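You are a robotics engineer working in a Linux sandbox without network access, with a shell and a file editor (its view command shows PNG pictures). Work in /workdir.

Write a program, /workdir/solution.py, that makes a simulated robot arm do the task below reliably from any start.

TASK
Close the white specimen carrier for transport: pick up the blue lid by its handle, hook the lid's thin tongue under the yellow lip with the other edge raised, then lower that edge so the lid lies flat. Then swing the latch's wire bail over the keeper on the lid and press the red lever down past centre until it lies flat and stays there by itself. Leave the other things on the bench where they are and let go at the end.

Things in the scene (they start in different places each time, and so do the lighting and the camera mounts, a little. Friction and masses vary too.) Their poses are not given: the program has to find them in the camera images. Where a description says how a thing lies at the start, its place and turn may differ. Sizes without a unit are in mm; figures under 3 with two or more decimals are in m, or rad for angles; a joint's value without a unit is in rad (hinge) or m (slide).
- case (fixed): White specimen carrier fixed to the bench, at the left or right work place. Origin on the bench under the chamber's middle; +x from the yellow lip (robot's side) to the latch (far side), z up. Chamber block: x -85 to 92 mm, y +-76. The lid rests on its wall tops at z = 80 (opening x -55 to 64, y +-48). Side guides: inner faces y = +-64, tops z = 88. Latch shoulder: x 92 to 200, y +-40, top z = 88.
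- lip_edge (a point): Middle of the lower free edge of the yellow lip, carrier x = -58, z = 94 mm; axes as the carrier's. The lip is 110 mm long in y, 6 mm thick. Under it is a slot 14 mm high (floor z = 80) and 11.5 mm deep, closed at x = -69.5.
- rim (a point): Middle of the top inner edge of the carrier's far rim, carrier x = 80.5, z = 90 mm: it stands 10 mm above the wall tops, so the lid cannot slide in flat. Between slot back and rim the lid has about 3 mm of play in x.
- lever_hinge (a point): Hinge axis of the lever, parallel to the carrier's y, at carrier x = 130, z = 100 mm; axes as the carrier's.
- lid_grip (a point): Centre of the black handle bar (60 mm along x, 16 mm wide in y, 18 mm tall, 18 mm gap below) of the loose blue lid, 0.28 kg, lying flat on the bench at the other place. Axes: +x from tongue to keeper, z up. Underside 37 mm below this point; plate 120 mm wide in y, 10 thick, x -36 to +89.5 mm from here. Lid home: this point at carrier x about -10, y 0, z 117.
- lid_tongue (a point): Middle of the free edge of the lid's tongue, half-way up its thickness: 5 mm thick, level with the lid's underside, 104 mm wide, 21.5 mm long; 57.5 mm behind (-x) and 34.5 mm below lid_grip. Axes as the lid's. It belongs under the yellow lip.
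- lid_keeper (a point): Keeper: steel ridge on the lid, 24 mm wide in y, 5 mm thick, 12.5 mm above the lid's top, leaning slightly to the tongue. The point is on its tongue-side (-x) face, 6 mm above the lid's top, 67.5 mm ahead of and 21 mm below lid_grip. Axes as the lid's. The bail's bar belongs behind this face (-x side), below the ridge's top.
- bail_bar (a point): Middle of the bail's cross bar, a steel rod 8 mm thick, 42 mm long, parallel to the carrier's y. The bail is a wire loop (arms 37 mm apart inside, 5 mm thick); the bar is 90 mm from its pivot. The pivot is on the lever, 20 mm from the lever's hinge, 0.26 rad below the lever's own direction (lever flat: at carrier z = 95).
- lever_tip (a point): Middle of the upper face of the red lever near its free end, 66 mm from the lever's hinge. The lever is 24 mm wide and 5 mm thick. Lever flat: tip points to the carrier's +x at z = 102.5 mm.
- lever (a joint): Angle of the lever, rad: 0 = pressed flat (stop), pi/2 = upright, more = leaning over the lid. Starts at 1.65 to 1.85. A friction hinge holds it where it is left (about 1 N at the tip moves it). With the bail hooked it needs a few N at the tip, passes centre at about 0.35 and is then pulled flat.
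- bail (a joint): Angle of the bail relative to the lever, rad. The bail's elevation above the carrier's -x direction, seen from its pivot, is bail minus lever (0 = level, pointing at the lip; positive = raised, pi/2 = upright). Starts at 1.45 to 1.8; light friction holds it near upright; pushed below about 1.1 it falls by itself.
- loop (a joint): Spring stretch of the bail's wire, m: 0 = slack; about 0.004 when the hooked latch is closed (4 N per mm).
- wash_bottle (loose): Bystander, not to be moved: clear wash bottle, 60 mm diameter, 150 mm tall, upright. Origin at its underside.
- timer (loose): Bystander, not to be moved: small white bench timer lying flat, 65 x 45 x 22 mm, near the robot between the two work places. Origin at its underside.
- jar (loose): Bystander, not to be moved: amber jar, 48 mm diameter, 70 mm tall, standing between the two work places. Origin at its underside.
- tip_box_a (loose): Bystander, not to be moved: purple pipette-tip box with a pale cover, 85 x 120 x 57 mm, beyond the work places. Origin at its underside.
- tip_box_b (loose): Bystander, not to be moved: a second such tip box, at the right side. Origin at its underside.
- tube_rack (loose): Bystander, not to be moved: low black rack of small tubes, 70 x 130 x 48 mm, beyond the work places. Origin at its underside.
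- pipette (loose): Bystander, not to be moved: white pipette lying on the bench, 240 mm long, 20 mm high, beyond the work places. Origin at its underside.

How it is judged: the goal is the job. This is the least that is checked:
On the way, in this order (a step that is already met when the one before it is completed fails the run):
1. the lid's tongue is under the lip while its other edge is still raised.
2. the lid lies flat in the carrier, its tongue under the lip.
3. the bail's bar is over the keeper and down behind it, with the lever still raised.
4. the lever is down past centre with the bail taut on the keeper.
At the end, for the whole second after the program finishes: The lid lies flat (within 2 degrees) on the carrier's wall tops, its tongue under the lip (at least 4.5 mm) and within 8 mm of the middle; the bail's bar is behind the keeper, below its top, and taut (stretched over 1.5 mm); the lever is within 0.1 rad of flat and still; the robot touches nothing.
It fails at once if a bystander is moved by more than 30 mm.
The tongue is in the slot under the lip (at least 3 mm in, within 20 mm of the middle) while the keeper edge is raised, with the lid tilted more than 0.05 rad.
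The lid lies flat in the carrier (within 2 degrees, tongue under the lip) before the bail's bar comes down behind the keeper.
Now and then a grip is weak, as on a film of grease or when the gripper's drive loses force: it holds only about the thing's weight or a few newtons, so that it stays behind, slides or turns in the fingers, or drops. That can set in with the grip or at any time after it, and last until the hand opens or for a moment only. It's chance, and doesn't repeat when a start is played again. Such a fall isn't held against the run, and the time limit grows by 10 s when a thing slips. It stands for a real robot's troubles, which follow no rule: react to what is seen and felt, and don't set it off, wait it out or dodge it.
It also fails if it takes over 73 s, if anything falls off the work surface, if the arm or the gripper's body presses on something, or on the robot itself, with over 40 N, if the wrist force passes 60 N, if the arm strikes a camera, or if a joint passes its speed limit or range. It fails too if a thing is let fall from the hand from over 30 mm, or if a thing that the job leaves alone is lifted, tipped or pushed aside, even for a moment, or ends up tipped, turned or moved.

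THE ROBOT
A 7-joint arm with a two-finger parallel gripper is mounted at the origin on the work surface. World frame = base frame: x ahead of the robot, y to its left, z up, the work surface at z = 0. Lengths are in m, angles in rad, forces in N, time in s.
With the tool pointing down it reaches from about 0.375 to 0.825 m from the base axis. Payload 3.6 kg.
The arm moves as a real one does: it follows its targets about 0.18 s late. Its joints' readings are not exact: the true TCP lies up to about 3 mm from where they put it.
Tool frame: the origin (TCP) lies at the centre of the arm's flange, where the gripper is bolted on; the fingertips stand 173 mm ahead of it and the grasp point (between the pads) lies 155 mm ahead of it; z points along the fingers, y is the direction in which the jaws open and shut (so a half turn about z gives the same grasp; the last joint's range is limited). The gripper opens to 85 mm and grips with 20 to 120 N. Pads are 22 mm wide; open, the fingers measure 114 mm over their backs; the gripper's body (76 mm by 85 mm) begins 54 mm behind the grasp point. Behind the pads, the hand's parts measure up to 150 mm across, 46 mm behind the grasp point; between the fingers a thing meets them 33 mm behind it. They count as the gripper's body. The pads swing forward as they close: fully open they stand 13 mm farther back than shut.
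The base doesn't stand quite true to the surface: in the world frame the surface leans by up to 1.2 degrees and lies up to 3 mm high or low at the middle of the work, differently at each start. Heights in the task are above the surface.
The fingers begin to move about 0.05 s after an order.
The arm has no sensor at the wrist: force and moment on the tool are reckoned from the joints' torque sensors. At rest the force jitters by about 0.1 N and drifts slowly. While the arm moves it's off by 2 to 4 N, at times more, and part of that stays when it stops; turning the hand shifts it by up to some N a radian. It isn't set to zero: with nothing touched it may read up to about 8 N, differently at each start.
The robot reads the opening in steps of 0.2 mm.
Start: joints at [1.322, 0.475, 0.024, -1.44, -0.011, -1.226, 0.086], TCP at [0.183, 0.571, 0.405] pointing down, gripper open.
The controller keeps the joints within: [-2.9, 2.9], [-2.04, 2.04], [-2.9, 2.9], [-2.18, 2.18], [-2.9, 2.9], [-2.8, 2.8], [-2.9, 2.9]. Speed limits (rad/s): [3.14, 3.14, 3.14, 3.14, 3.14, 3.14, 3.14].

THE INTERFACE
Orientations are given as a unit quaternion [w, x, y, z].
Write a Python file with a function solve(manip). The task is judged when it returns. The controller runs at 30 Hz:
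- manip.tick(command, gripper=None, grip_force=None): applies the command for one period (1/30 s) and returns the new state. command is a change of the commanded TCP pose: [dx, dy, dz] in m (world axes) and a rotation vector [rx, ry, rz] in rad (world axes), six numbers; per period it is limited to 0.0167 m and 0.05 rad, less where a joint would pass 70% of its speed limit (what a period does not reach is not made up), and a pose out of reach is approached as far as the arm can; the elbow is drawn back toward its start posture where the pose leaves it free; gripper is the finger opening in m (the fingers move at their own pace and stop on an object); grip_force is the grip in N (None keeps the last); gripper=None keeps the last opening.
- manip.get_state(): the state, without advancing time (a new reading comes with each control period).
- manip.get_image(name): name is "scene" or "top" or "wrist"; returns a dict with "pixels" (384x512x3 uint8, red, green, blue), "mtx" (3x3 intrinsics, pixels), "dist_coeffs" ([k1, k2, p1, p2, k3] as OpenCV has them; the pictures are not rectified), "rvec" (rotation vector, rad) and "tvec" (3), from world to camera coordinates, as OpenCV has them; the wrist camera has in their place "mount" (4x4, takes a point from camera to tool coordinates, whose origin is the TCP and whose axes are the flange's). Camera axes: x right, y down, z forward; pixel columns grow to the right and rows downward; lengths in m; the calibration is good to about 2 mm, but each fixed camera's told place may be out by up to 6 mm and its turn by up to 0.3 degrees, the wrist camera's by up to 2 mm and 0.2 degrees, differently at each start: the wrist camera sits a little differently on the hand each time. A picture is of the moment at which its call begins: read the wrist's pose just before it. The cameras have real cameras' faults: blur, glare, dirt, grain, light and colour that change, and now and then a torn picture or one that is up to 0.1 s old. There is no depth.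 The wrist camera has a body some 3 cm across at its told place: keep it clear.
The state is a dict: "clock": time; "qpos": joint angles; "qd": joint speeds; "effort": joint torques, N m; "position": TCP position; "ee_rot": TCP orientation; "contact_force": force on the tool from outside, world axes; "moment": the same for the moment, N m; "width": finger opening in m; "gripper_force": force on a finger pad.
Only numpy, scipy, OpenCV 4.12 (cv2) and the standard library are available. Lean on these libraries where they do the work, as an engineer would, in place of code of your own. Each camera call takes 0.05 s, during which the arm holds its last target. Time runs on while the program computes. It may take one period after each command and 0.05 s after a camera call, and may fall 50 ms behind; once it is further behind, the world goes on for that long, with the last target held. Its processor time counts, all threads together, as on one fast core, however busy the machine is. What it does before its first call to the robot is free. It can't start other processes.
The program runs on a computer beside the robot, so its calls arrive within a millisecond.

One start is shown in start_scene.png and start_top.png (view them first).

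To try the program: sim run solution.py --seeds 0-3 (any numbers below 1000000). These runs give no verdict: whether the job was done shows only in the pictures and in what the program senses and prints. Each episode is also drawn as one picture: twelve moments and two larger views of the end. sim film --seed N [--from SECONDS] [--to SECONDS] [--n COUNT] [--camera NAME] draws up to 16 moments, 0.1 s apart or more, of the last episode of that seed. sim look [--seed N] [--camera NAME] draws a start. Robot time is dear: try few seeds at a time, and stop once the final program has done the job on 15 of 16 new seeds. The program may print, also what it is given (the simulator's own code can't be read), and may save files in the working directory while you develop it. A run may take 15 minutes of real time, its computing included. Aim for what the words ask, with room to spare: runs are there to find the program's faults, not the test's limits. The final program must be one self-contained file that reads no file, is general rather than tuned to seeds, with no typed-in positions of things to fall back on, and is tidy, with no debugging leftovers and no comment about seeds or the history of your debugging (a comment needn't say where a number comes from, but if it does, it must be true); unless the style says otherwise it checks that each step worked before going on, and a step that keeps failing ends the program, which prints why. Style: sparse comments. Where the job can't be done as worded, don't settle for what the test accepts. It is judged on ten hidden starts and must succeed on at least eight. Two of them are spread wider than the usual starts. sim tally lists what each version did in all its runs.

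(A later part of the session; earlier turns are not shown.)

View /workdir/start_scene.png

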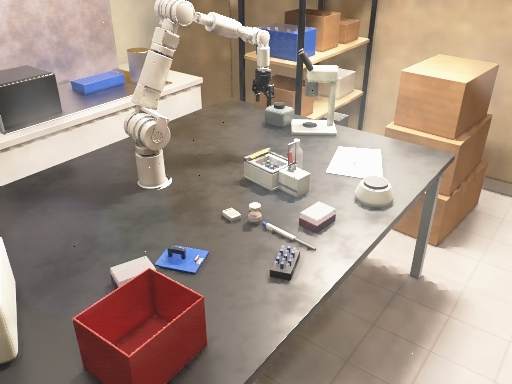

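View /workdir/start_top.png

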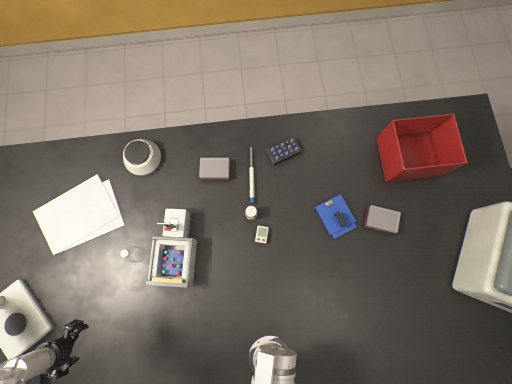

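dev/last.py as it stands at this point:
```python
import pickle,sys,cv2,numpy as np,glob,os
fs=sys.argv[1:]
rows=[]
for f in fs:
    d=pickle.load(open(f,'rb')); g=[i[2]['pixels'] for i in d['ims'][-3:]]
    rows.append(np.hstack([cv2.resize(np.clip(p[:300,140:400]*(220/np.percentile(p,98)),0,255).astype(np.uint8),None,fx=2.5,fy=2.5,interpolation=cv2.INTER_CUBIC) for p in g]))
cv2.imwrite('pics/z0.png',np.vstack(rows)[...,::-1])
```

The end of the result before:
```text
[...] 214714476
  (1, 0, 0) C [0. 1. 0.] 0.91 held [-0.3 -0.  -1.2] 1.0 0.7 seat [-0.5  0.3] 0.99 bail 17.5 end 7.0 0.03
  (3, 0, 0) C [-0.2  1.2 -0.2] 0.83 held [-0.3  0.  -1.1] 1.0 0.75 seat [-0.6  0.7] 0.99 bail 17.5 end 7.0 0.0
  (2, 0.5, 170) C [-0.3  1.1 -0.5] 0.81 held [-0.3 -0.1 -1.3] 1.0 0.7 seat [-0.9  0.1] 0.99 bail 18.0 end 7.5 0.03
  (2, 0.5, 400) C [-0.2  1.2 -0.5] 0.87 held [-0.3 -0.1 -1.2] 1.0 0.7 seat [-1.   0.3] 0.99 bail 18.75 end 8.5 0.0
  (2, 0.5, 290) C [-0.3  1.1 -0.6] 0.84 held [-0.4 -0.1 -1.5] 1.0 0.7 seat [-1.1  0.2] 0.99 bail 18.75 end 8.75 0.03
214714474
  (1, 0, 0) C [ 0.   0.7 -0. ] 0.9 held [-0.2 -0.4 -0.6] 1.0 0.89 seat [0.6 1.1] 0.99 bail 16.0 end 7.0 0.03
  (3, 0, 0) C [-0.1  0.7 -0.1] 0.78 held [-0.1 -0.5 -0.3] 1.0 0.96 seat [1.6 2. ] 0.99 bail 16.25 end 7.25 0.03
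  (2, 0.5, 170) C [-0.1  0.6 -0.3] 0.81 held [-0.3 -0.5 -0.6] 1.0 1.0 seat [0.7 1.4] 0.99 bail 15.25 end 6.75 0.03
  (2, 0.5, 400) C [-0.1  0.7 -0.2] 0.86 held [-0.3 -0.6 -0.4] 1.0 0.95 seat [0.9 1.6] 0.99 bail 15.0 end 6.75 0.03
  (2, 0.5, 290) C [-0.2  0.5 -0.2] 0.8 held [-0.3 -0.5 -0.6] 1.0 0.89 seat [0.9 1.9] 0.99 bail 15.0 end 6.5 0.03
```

```bash
cd /workdir; cp dev/work.py solution.py; awk 'length>120' solution.py; sim run solution.py --seeds 5007; sim run solution.py --seeds 6000-6007
```

```text
seed 5007: ran (38.74 s, 0.14 s of it while the program computed)
  peaks (forces smoothed over 0.04 s; joint_speed as a share of its limit): {'wrist_N': 11.46, 'joint_speed': 0.34}
  printed:
     25.6 s  lid seated
     29.8 s  bar 17.0 mm behind the keeper's face, lever at 1.86 rad
     37.4 s  bar 6.8 mm behind the keeper's face, lever at 0.00 rad
     37.4 s  done
seed 5007 drawn, picture: /workdir/pics/film_46_5007.png
1 run
seed 6000: ran (45.04 s, 0.17 s of it while the program computed)
  peaks (forces smoothed over 0.04 s; joint_speed as a share of its limit): {'wrist_N': 12.17, 'joint_speed': 0.32}
  printed:
     10.3 s  the grip has gone weak
     31.9 s  lid seated
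     36.1 s  bar 14.0 mm behind the keeper's face, lever at 1.62 rad
     43.7 s  bar 7.8 mm behind the keeper's face, lever at 0.06 rad
     43.7 s  done
seed 6001: ran (39.48 s, 0.17 s of it while the program computed)
  peaks (forces smoothed over 0.04 s; joint_speed as a share of its limit): {'wrist_N': 13.34, 'joint_speed': 0.31}
  printed:
     26.0 s  lid seated
     30.2 s  bar 16.2 mm behind the keeper's face, lever at 1.71 rad
     38.1 s  bar 6.5 mm behind the keeper's face, lever at 0.00 rad
     38.1 s  done
seed 6002: ran (37.52 s, 0.17 s of it while the program computed)
  peaks (forces smoothed over 0.04 s; joint_speed as a share of its limit): {'wrist_N': 14.23, 'joint_speed': 0.38}
  printed:
     24.6 s  lid seated
     28.8 s  bar 14.8 mm behind the keeper's face, lever at 1.68 rad
     36.2 s  bar 6.5 mm behind the keeper's face, lever at 0.06 rad
     36.2 s  done
seed 6003: ran (47.83 s, 0.17 s of it while the program computed)
  peaks (forces smoothed over 0.04 s; joint_speed as a share of its limit): {'wrist_N': 9.84, 'joint_speed': 0.4}
  printed:
     11.8 s  the grip has gone weak
     34.2 s  lid seated
     38.6 s  bar 14.2 mm behind the keeper's face, lever at 1.65 rad
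     46.5 s  bar 8.0 mm behind the keeper's face, lever at 0.00 rad
     46.5 s  done
seed 6004: ran (39.46 s, 0.14 s of it while the program computed)
  peaks (forces smoothed over 0.04 s; joint_speed as a share of its limit): {'wrist_N': 10.99, 'joint_speed': 0.4}
  printed:
     26.0 s  lid seated
     30.2 s  bar 16.2 mm behind the keeper's face, lever at 1.74 rad
     38.1 s  bar 6.8 mm behind the keeper's face, lever at 0.00 rad
     38.1 s  done
seed 6005: ran (38.48 s, 0.16 s of it while the program computed)
  peaks (forces smoothed over 0.04 s; joint_speed as a share of its limit): {'wrist_N': 12.36, 'joint_speed': 0.38}
  printed:
     25.4 s  lid seated
     29.6 s  bar 15.2 mm behind the keeper's face, lever at 1.65 rad
     37.1 s  bar 6.5 mm behind the keeper's face, lever at 0.03 rad
     37.1 s  done
seed 6006: ran (39.96 s, 0.14 s of it while the program computed)
  peaks (forces smoothed over 0.04 s; joint_speed as a share of its limit): {'wrist_N': 11.92, 'joint_speed': 0.44}
  printed:
     26.2 s  lid seated
     30.7 s  bar 16.5 mm behind the keeper's face, lever at 1.68 rad
     38.6 s  bar 6.8 mm behind the keeper's face, lever at 0.03 rad
     38.6 s  done
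seed 6007: ran (45.57 s, 0.17 s of it while the program computed)
  peaks (forces smoothed over 0.04 s; joint_speed as a share of its limit): {'wrist_N': 13.85, 'joint_speed': 0.27}
  printed:
     10.2 s  the grip has gone weak
     32.2 s  lid seated
     36.4 s  bar 14.5 mm behind the keeper's face, lever at 1.62 rad
     44.2 s  bar 6.8 mm behind the keeper's face, lever at 0.00 rad
     44.2 s  done
seed 6000 drawn, picture: /workdir/pics/film_54_6000.png
seed 6001 drawn, picture: /workdir/pics/film_54_6001.png
seed 6002 drawn, picture: /workdir/pics/film_54_6002.png
seed 6003 drawn, picture: /workdir/pics/film_54_6003.png
seed 6004 drawn, picture: /workdir/pics/film_54_6004.png
seed 6005 drawn, picture: /workdir/pics/film_54_6005.png
seed 6006 drawn, picture: /workdir/pics/film_54_6006.png
seed 6007 drawn, picture: /workdir/pics/film_54_6007.png
8 run
```

```bash
cd /workdir; sim run solution.py --seeds 6008-6015; python3 - <<'E'
import cv2,glob,numpy as np
fs=[sorted(glob.glob(f'pics/film_*_{s}.png'))[-1] for s in range(6000,6016)]
g=[]
for s,f in enumerate(fs):
    im=cv2.imread(f)[675:,:600]; im=cv2.resize(im[:400,100:600],(480,384)); cv2.putText(im,str(6000+s),(5,25),0,.8,(0,255,255),2); g.append(im)
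cv2.imwrite('pics/z0.png',np.vstack([np.hstack(g[i:i+4]) for i in range(0,16,4)]))
E
```

View /workdir/pics/z0.png

```text
seed 6008: ran (37.92 s, 0.17 s of it while the program computed)
  peaks (forces smoothed over 0.04 s; joint_speed as a share of its limit): {'wrist_N': 11.71, 'joint_speed': 0.36}
  printed:
     24.5 s  lid seated
     28.8 s  bar 16.8 mm behind the keeper's face, lever at 1.77 rad
     36.6 s  bar 7.0 mm behind the keeper's face, lever at 0.00 rad
     36.6 s  done
seed 6009: ran (37.52 s, 0.17 s of it while the program computed)
  peaks (forces smoothed over 0.04 s; joint_speed as a share of its limit): {'wrist_N': 12.68, 'joint_speed': 0.31}
  printed:
     23.9 s  lid seated
     28.1 s  bar 14.5 mm behind the keeper's face, lever at 1.62 rad
     36.2 s  bar 7.0 mm behind the keeper's face, lever at 0.03 rad
     36.2 s  done
seed 6010: ran (38.95 s, 0.17 s of it while the program computed)
  peaks (forces smoothed over 0.04 s; joint_speed as a share of its limit): {'wrist_N': 13.92, 'joint_speed': 0.34}
  printed:
     25.4 s  lid seated
     30.1 s  bar 15.0 mm behind the keeper's face, lever at 1.65 rad
     37.6 s  bar 6.8 mm behind the keeper's face, lever at 0.06 rad
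     37.6 s  done
seed 6011: ran (39.02 s, 0.17 s of it while the program computed)
  peaks (forces smoothed over 0.04 s; joint_speed as a share of its limit): {'wrist_N': 15.03, 'joint_speed': 0.33}
  printed:
     26.0 s  lid seated
     30.2 s  bar 17.0 mm behind the keeper's face, lever at 1.68 rad
     37.7 s  bar 7.2 mm behind the keeper's face, lever at 0.06 rad
     37.7 s  done
seed 6012: ran (38.75 s, 0.13 s of it while the program computed)
  peaks (forces smoothed over 0.04 s; joint_speed as a share of its limit): {'wrist_N': 10.34, 'joint_speed': 0.41}
  printed:
     25.6 s  lid seated
     29.8 s  bar 14.5 mm behind the keeper's face, lever at 1.59 rad
     37.4 s  bar 6.8 mm behind the keeper's face, lever at 0.03 rad
     37.4 s  done
seed 6013: ran (38.98 s, 0.12 s of it while the program computed)
  peaks (forces smoothed over 0.04 s; joint_speed as a share of its limit): {'wrist_N': 14.87, 'joint_speed': 0.3}
  printed:
     25.5 s  lid seated
     29.7 s  bar 16.5 mm behind the keeper's face, lever at 1.62 rad
     37.6 s  bar 7.0 mm behind the keeper's face, lever at 0.00 rad
     37.6 s  done
seed 6014: ran (39.14 s, 0.12 s of it while the program computed)
  peaks (forces smoothed over 0.04 s; joint_speed as a share of its limit): {'wrist_N': 12.25, 'joint_speed': 0.29}
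  printed:
     25.9 s  lid seated
     30.1 s  bar 15.0 mm behind the keeper's face, lever at 1.65 rad
     37.8 s  bar 6.8 mm behind the keeper's face, lever at 0.00 rad
     37.8 s  done
seed 6015: ran (37.64 s, 0.12 s of it while the program computed)
  peaks (forces smoothed over 0.04 s; joint_speed as a share of its limit): {'wrist_N': 15.55, 'joint_speed': 0.4}
  printed:
     24.6 s  lid seated
     28.8 s  bar 15.0 mm behind the keeper's face, lever at 1.65 rad
     36.3 s  bar 6.8 mm behind the keeper's face, lever at 0.06 rad
     36.3 s  done
seed 6008 drawn, picture: /workdir/pics/film_62_6008.png
seed 6009 drawn, picture: /workdir/pics/film_62_6009.png
seed 6010 drawn, picture: /workdir/pics/film_62_6010.png
seed 6011 drawn, picture: /workdir/pics/film_62_6011.png
seed 6012 drawn, picture: /workdir/pics/film_62_6012.png
seed 6013 drawn, picture: /workdir/pics/film_62_6013.png
seed 6014 drawn, picture: /workdir/pics/film_62_6014.png
seed 6015 drawn, picture: /workdir/pics/film_62_6015.png
8 run
```

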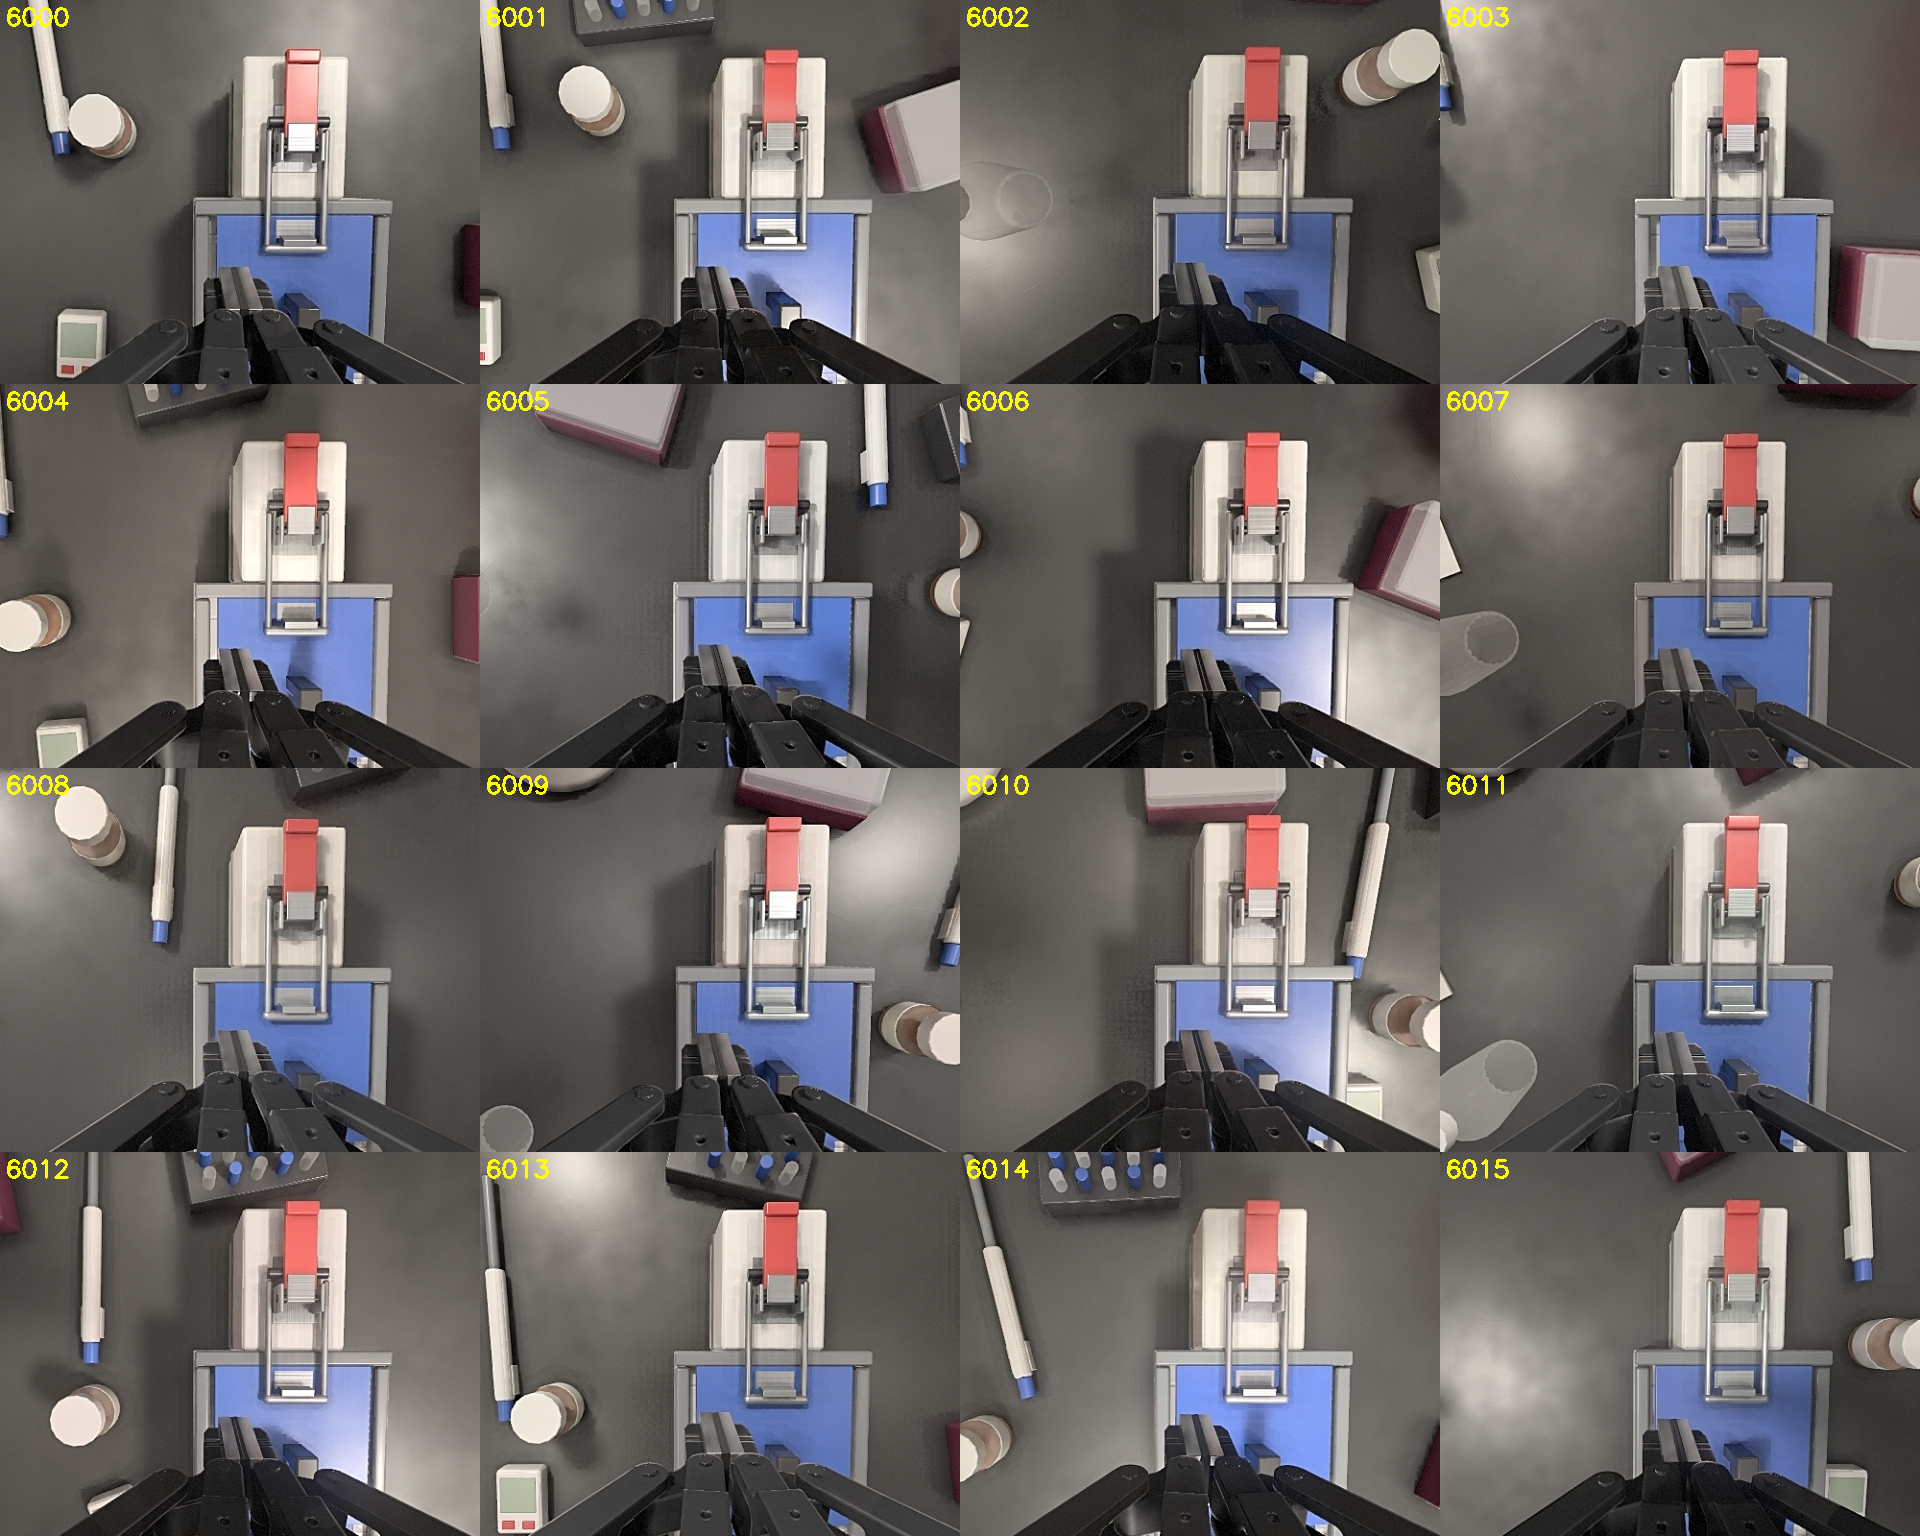

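```bash
cd /workdir; for s in $(seq 6000 6015); do sim film --seed $s --n 2 --camera top; done > dev/films.txt; python3 - <<'E'
import cv2,numpy as np
g=[]
for l in open('dev/films.txt'):
    if 'picture' not in l: continue
    f=l.split()[-1]; im=cv2.imread(f); h,w=im.shape[:2]
    if not g: print(im.shape); cv2.imwrite('pics/z1.png',im)
    fw=h*4//3; a,b=(cv2.cvtColor(im[:,i*fw:(i+1)*fw],cv2.COLOR_BGR2GRAY) for i in (0,1))
    o=cv2.merge([a,a,b])[int(h*.27):int(h*.8),int(fw*.17):int(fw*.85)]; g.append(cv2.resize(o,(480,281)))
cv2.imwrite('pics/z0.png',np.vstack([np.hstack(g[i:i+4]) for i in range(0,16,4)]))
E
sim tally | tail -8; grep -n "DBG\|pickle\|open(\|seed" solution.py; wc -l solution.py
```

View /workdir/pics/z0.png

```text
(450, 1200, 3)
version 15, dev/run.py: 1 runs, on seeds 121; peak wrist force 14 N, highest fall 17 mm, largest shift of a thing to be left alone 0 mm
version 16, dev/run.py: 4 runs, on seeds 7-10; peak wrist force 15 N, highest fall 0 mm, largest shift of a thing to be left alone 0 mm
version 17, dev/run.py: 1 runs, on seeds 100; peak wrist force 16 N, highest fall 39 mm, largest shift of a thing to be left alone 32 mm
version 18, dev/run.py: 4 runs, on seeds 11-14; peak wrist force 18 N, highest fall 0 mm, largest shift of a thing to be left alone 0 mm
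version 19, dev/run.py: 3 runs, on seeds 11,102,108; peak wrist force 17 N, highest fall 0 mm, largest shift of a thing to be left alone 0 mm
version 20, solution.py: 8 runs, on seeds 5000-5007; peak wrist force 17 N, highest fall 0 mm, largest shift of a thing to be left alone 0 mm
version 21, dev/run.py: 2 runs, on seeds 5002,5007; peak wrist force 14 N, highest fall 0 mm, largest shift of a thing to be left alone 0 mm
version 22, solution.py as it stands: 17 runs, on seeds 5007,6000-6015; peak wrist force 16 N, highest fall 0 mm, largest shift of a thing to be left alone 0 mm
778 solution.py
```

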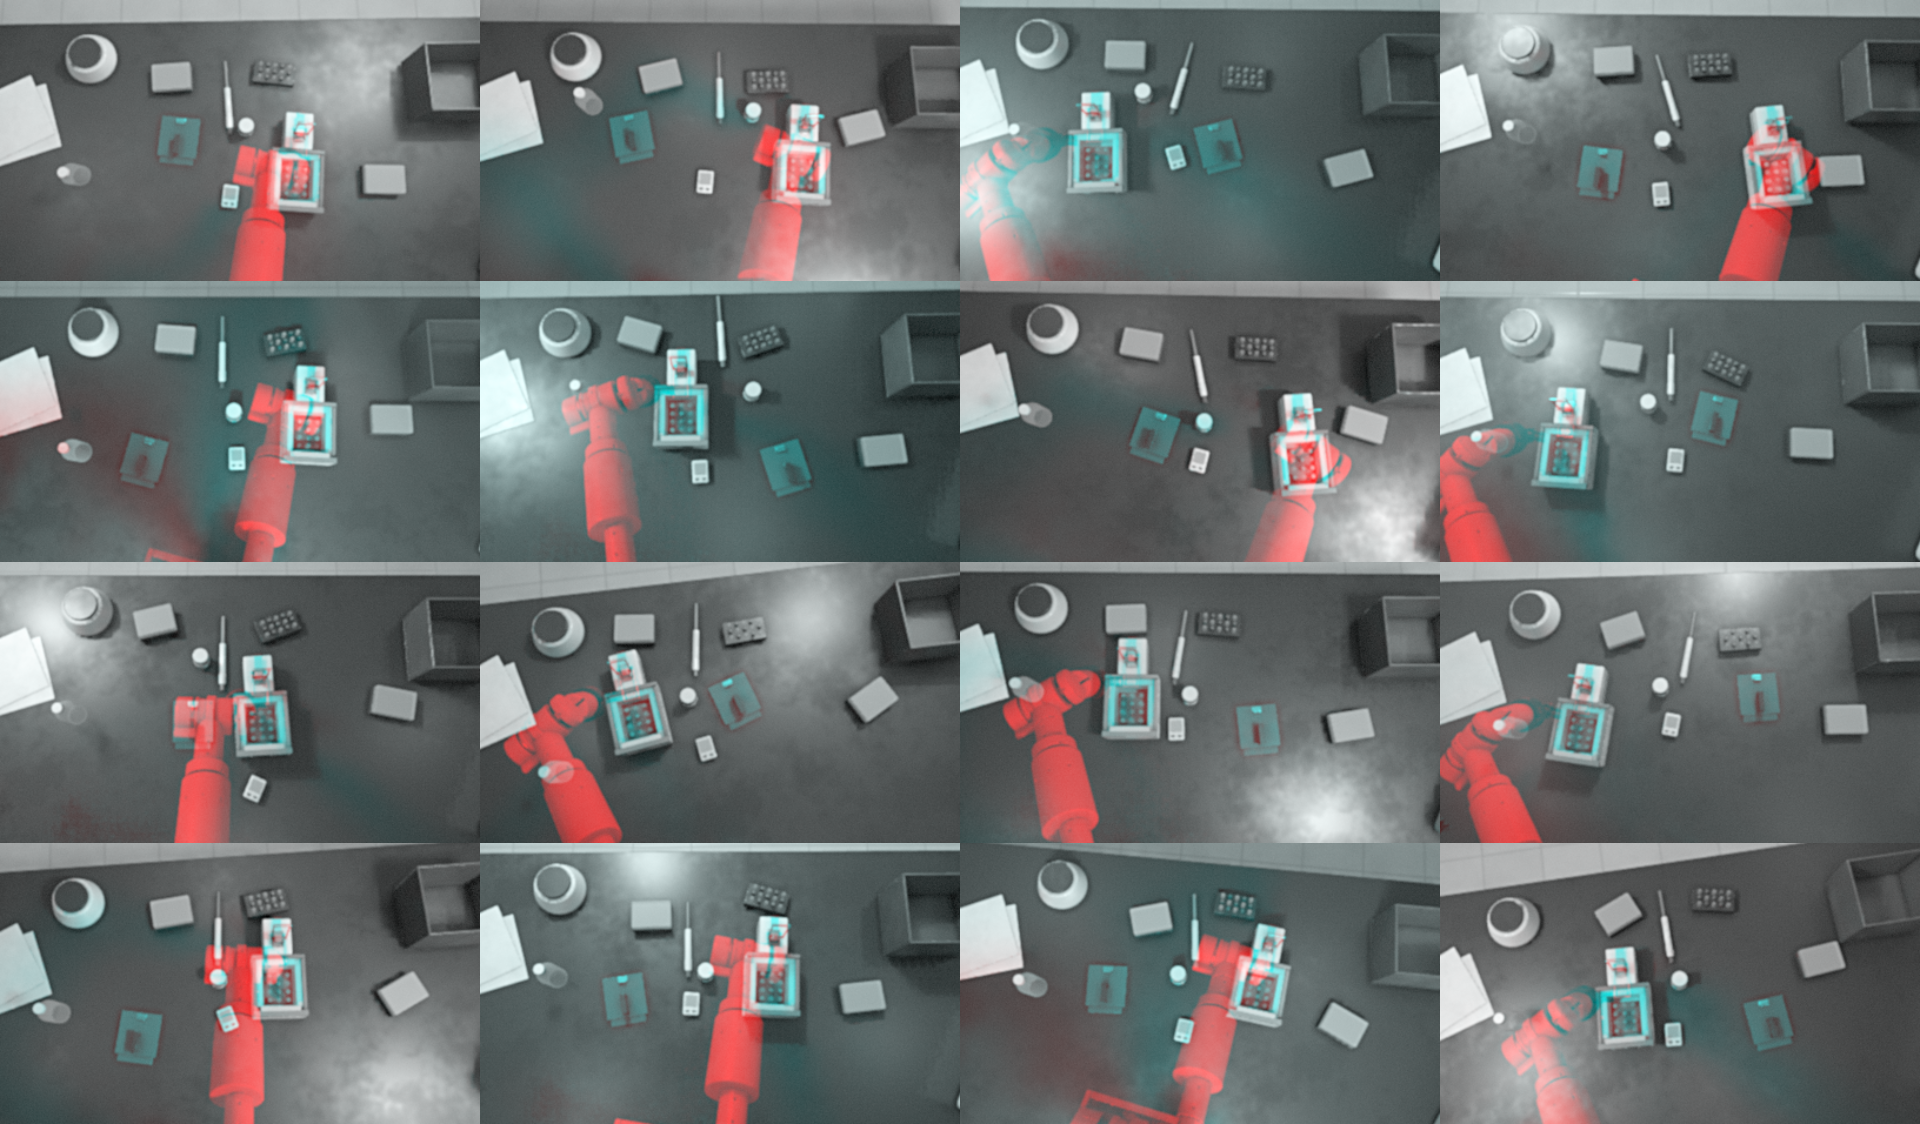

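```bash
cd /workdir; sim tally
```

```text
versions 1-10: 18 runs
version 11, dev/run.py: 1 runs, on seeds 100; peak wrist force 39 N, highest fall 39 mm, largest shift of a thing to be left alone 39 mm
version 12, dev/run.py: 1 runs, on seeds 110; peak wrist force 13 N, highest fall 70 mm, largest shift of a thing to be left alone 21 mm
version 13, dev/run.py: 1 runs, on seeds 117; peak wrist force 14 N, highest fall 39 mm, largest shift of a thing to be left alone 15 mm
version 14, dev/run.py: 1 runs, on seeds 100; peak wrist force 14 N, highest fall 38 mm, largest shift of a thing to be left alone 39 mm
version 15, dev/run.py: 1 runs, on seeds 121; peak wrist force 14 N, highest fall 17 mm, largest shift of a thing to be left alone 0 mm
version 16, dev/run.py: 4 runs, on seeds 7-10; peak wrist force 15 N, highest fall 0 mm, largest shift of a thing to be left alone 0 mm
version 17, dev/run.py: 1 runs, on seeds 100; peak wrist force 16 N, highest fall 39 mm, largest shift of a thing to be left alone 32 mm
version 18, dev/run.py: 4 runs, on seeds 11-14; peak wrist force 18 N, highest fall 0 mm, largest shift of a thing to be left alone 0 mm
version 19, dev/run.py: 3 runs, on seeds 11,102,108; peak wrist force 17 N, highest fall 0 mm, largest shift of a thing to be left alone 0 mm
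version 20, solution.py: 8 runs, on seeds 5000-5007; peak wrist force 17 N, highest fall 0 mm, largest shift of a thing to be left alone 0 mm
version 21, dev/run.py: 2 runs, on seeds 5002,5007; peak wrist force 14 N, highest fall 0 mm, largest shift of a thing to be left alone 0 mm
version 22, solution.py as it stands: 17 runs, on seeds 5007,6000-6015; peak wrist force 16 N, highest fall 0 mm, largest shift of a thing to be left alone 0 mm
```

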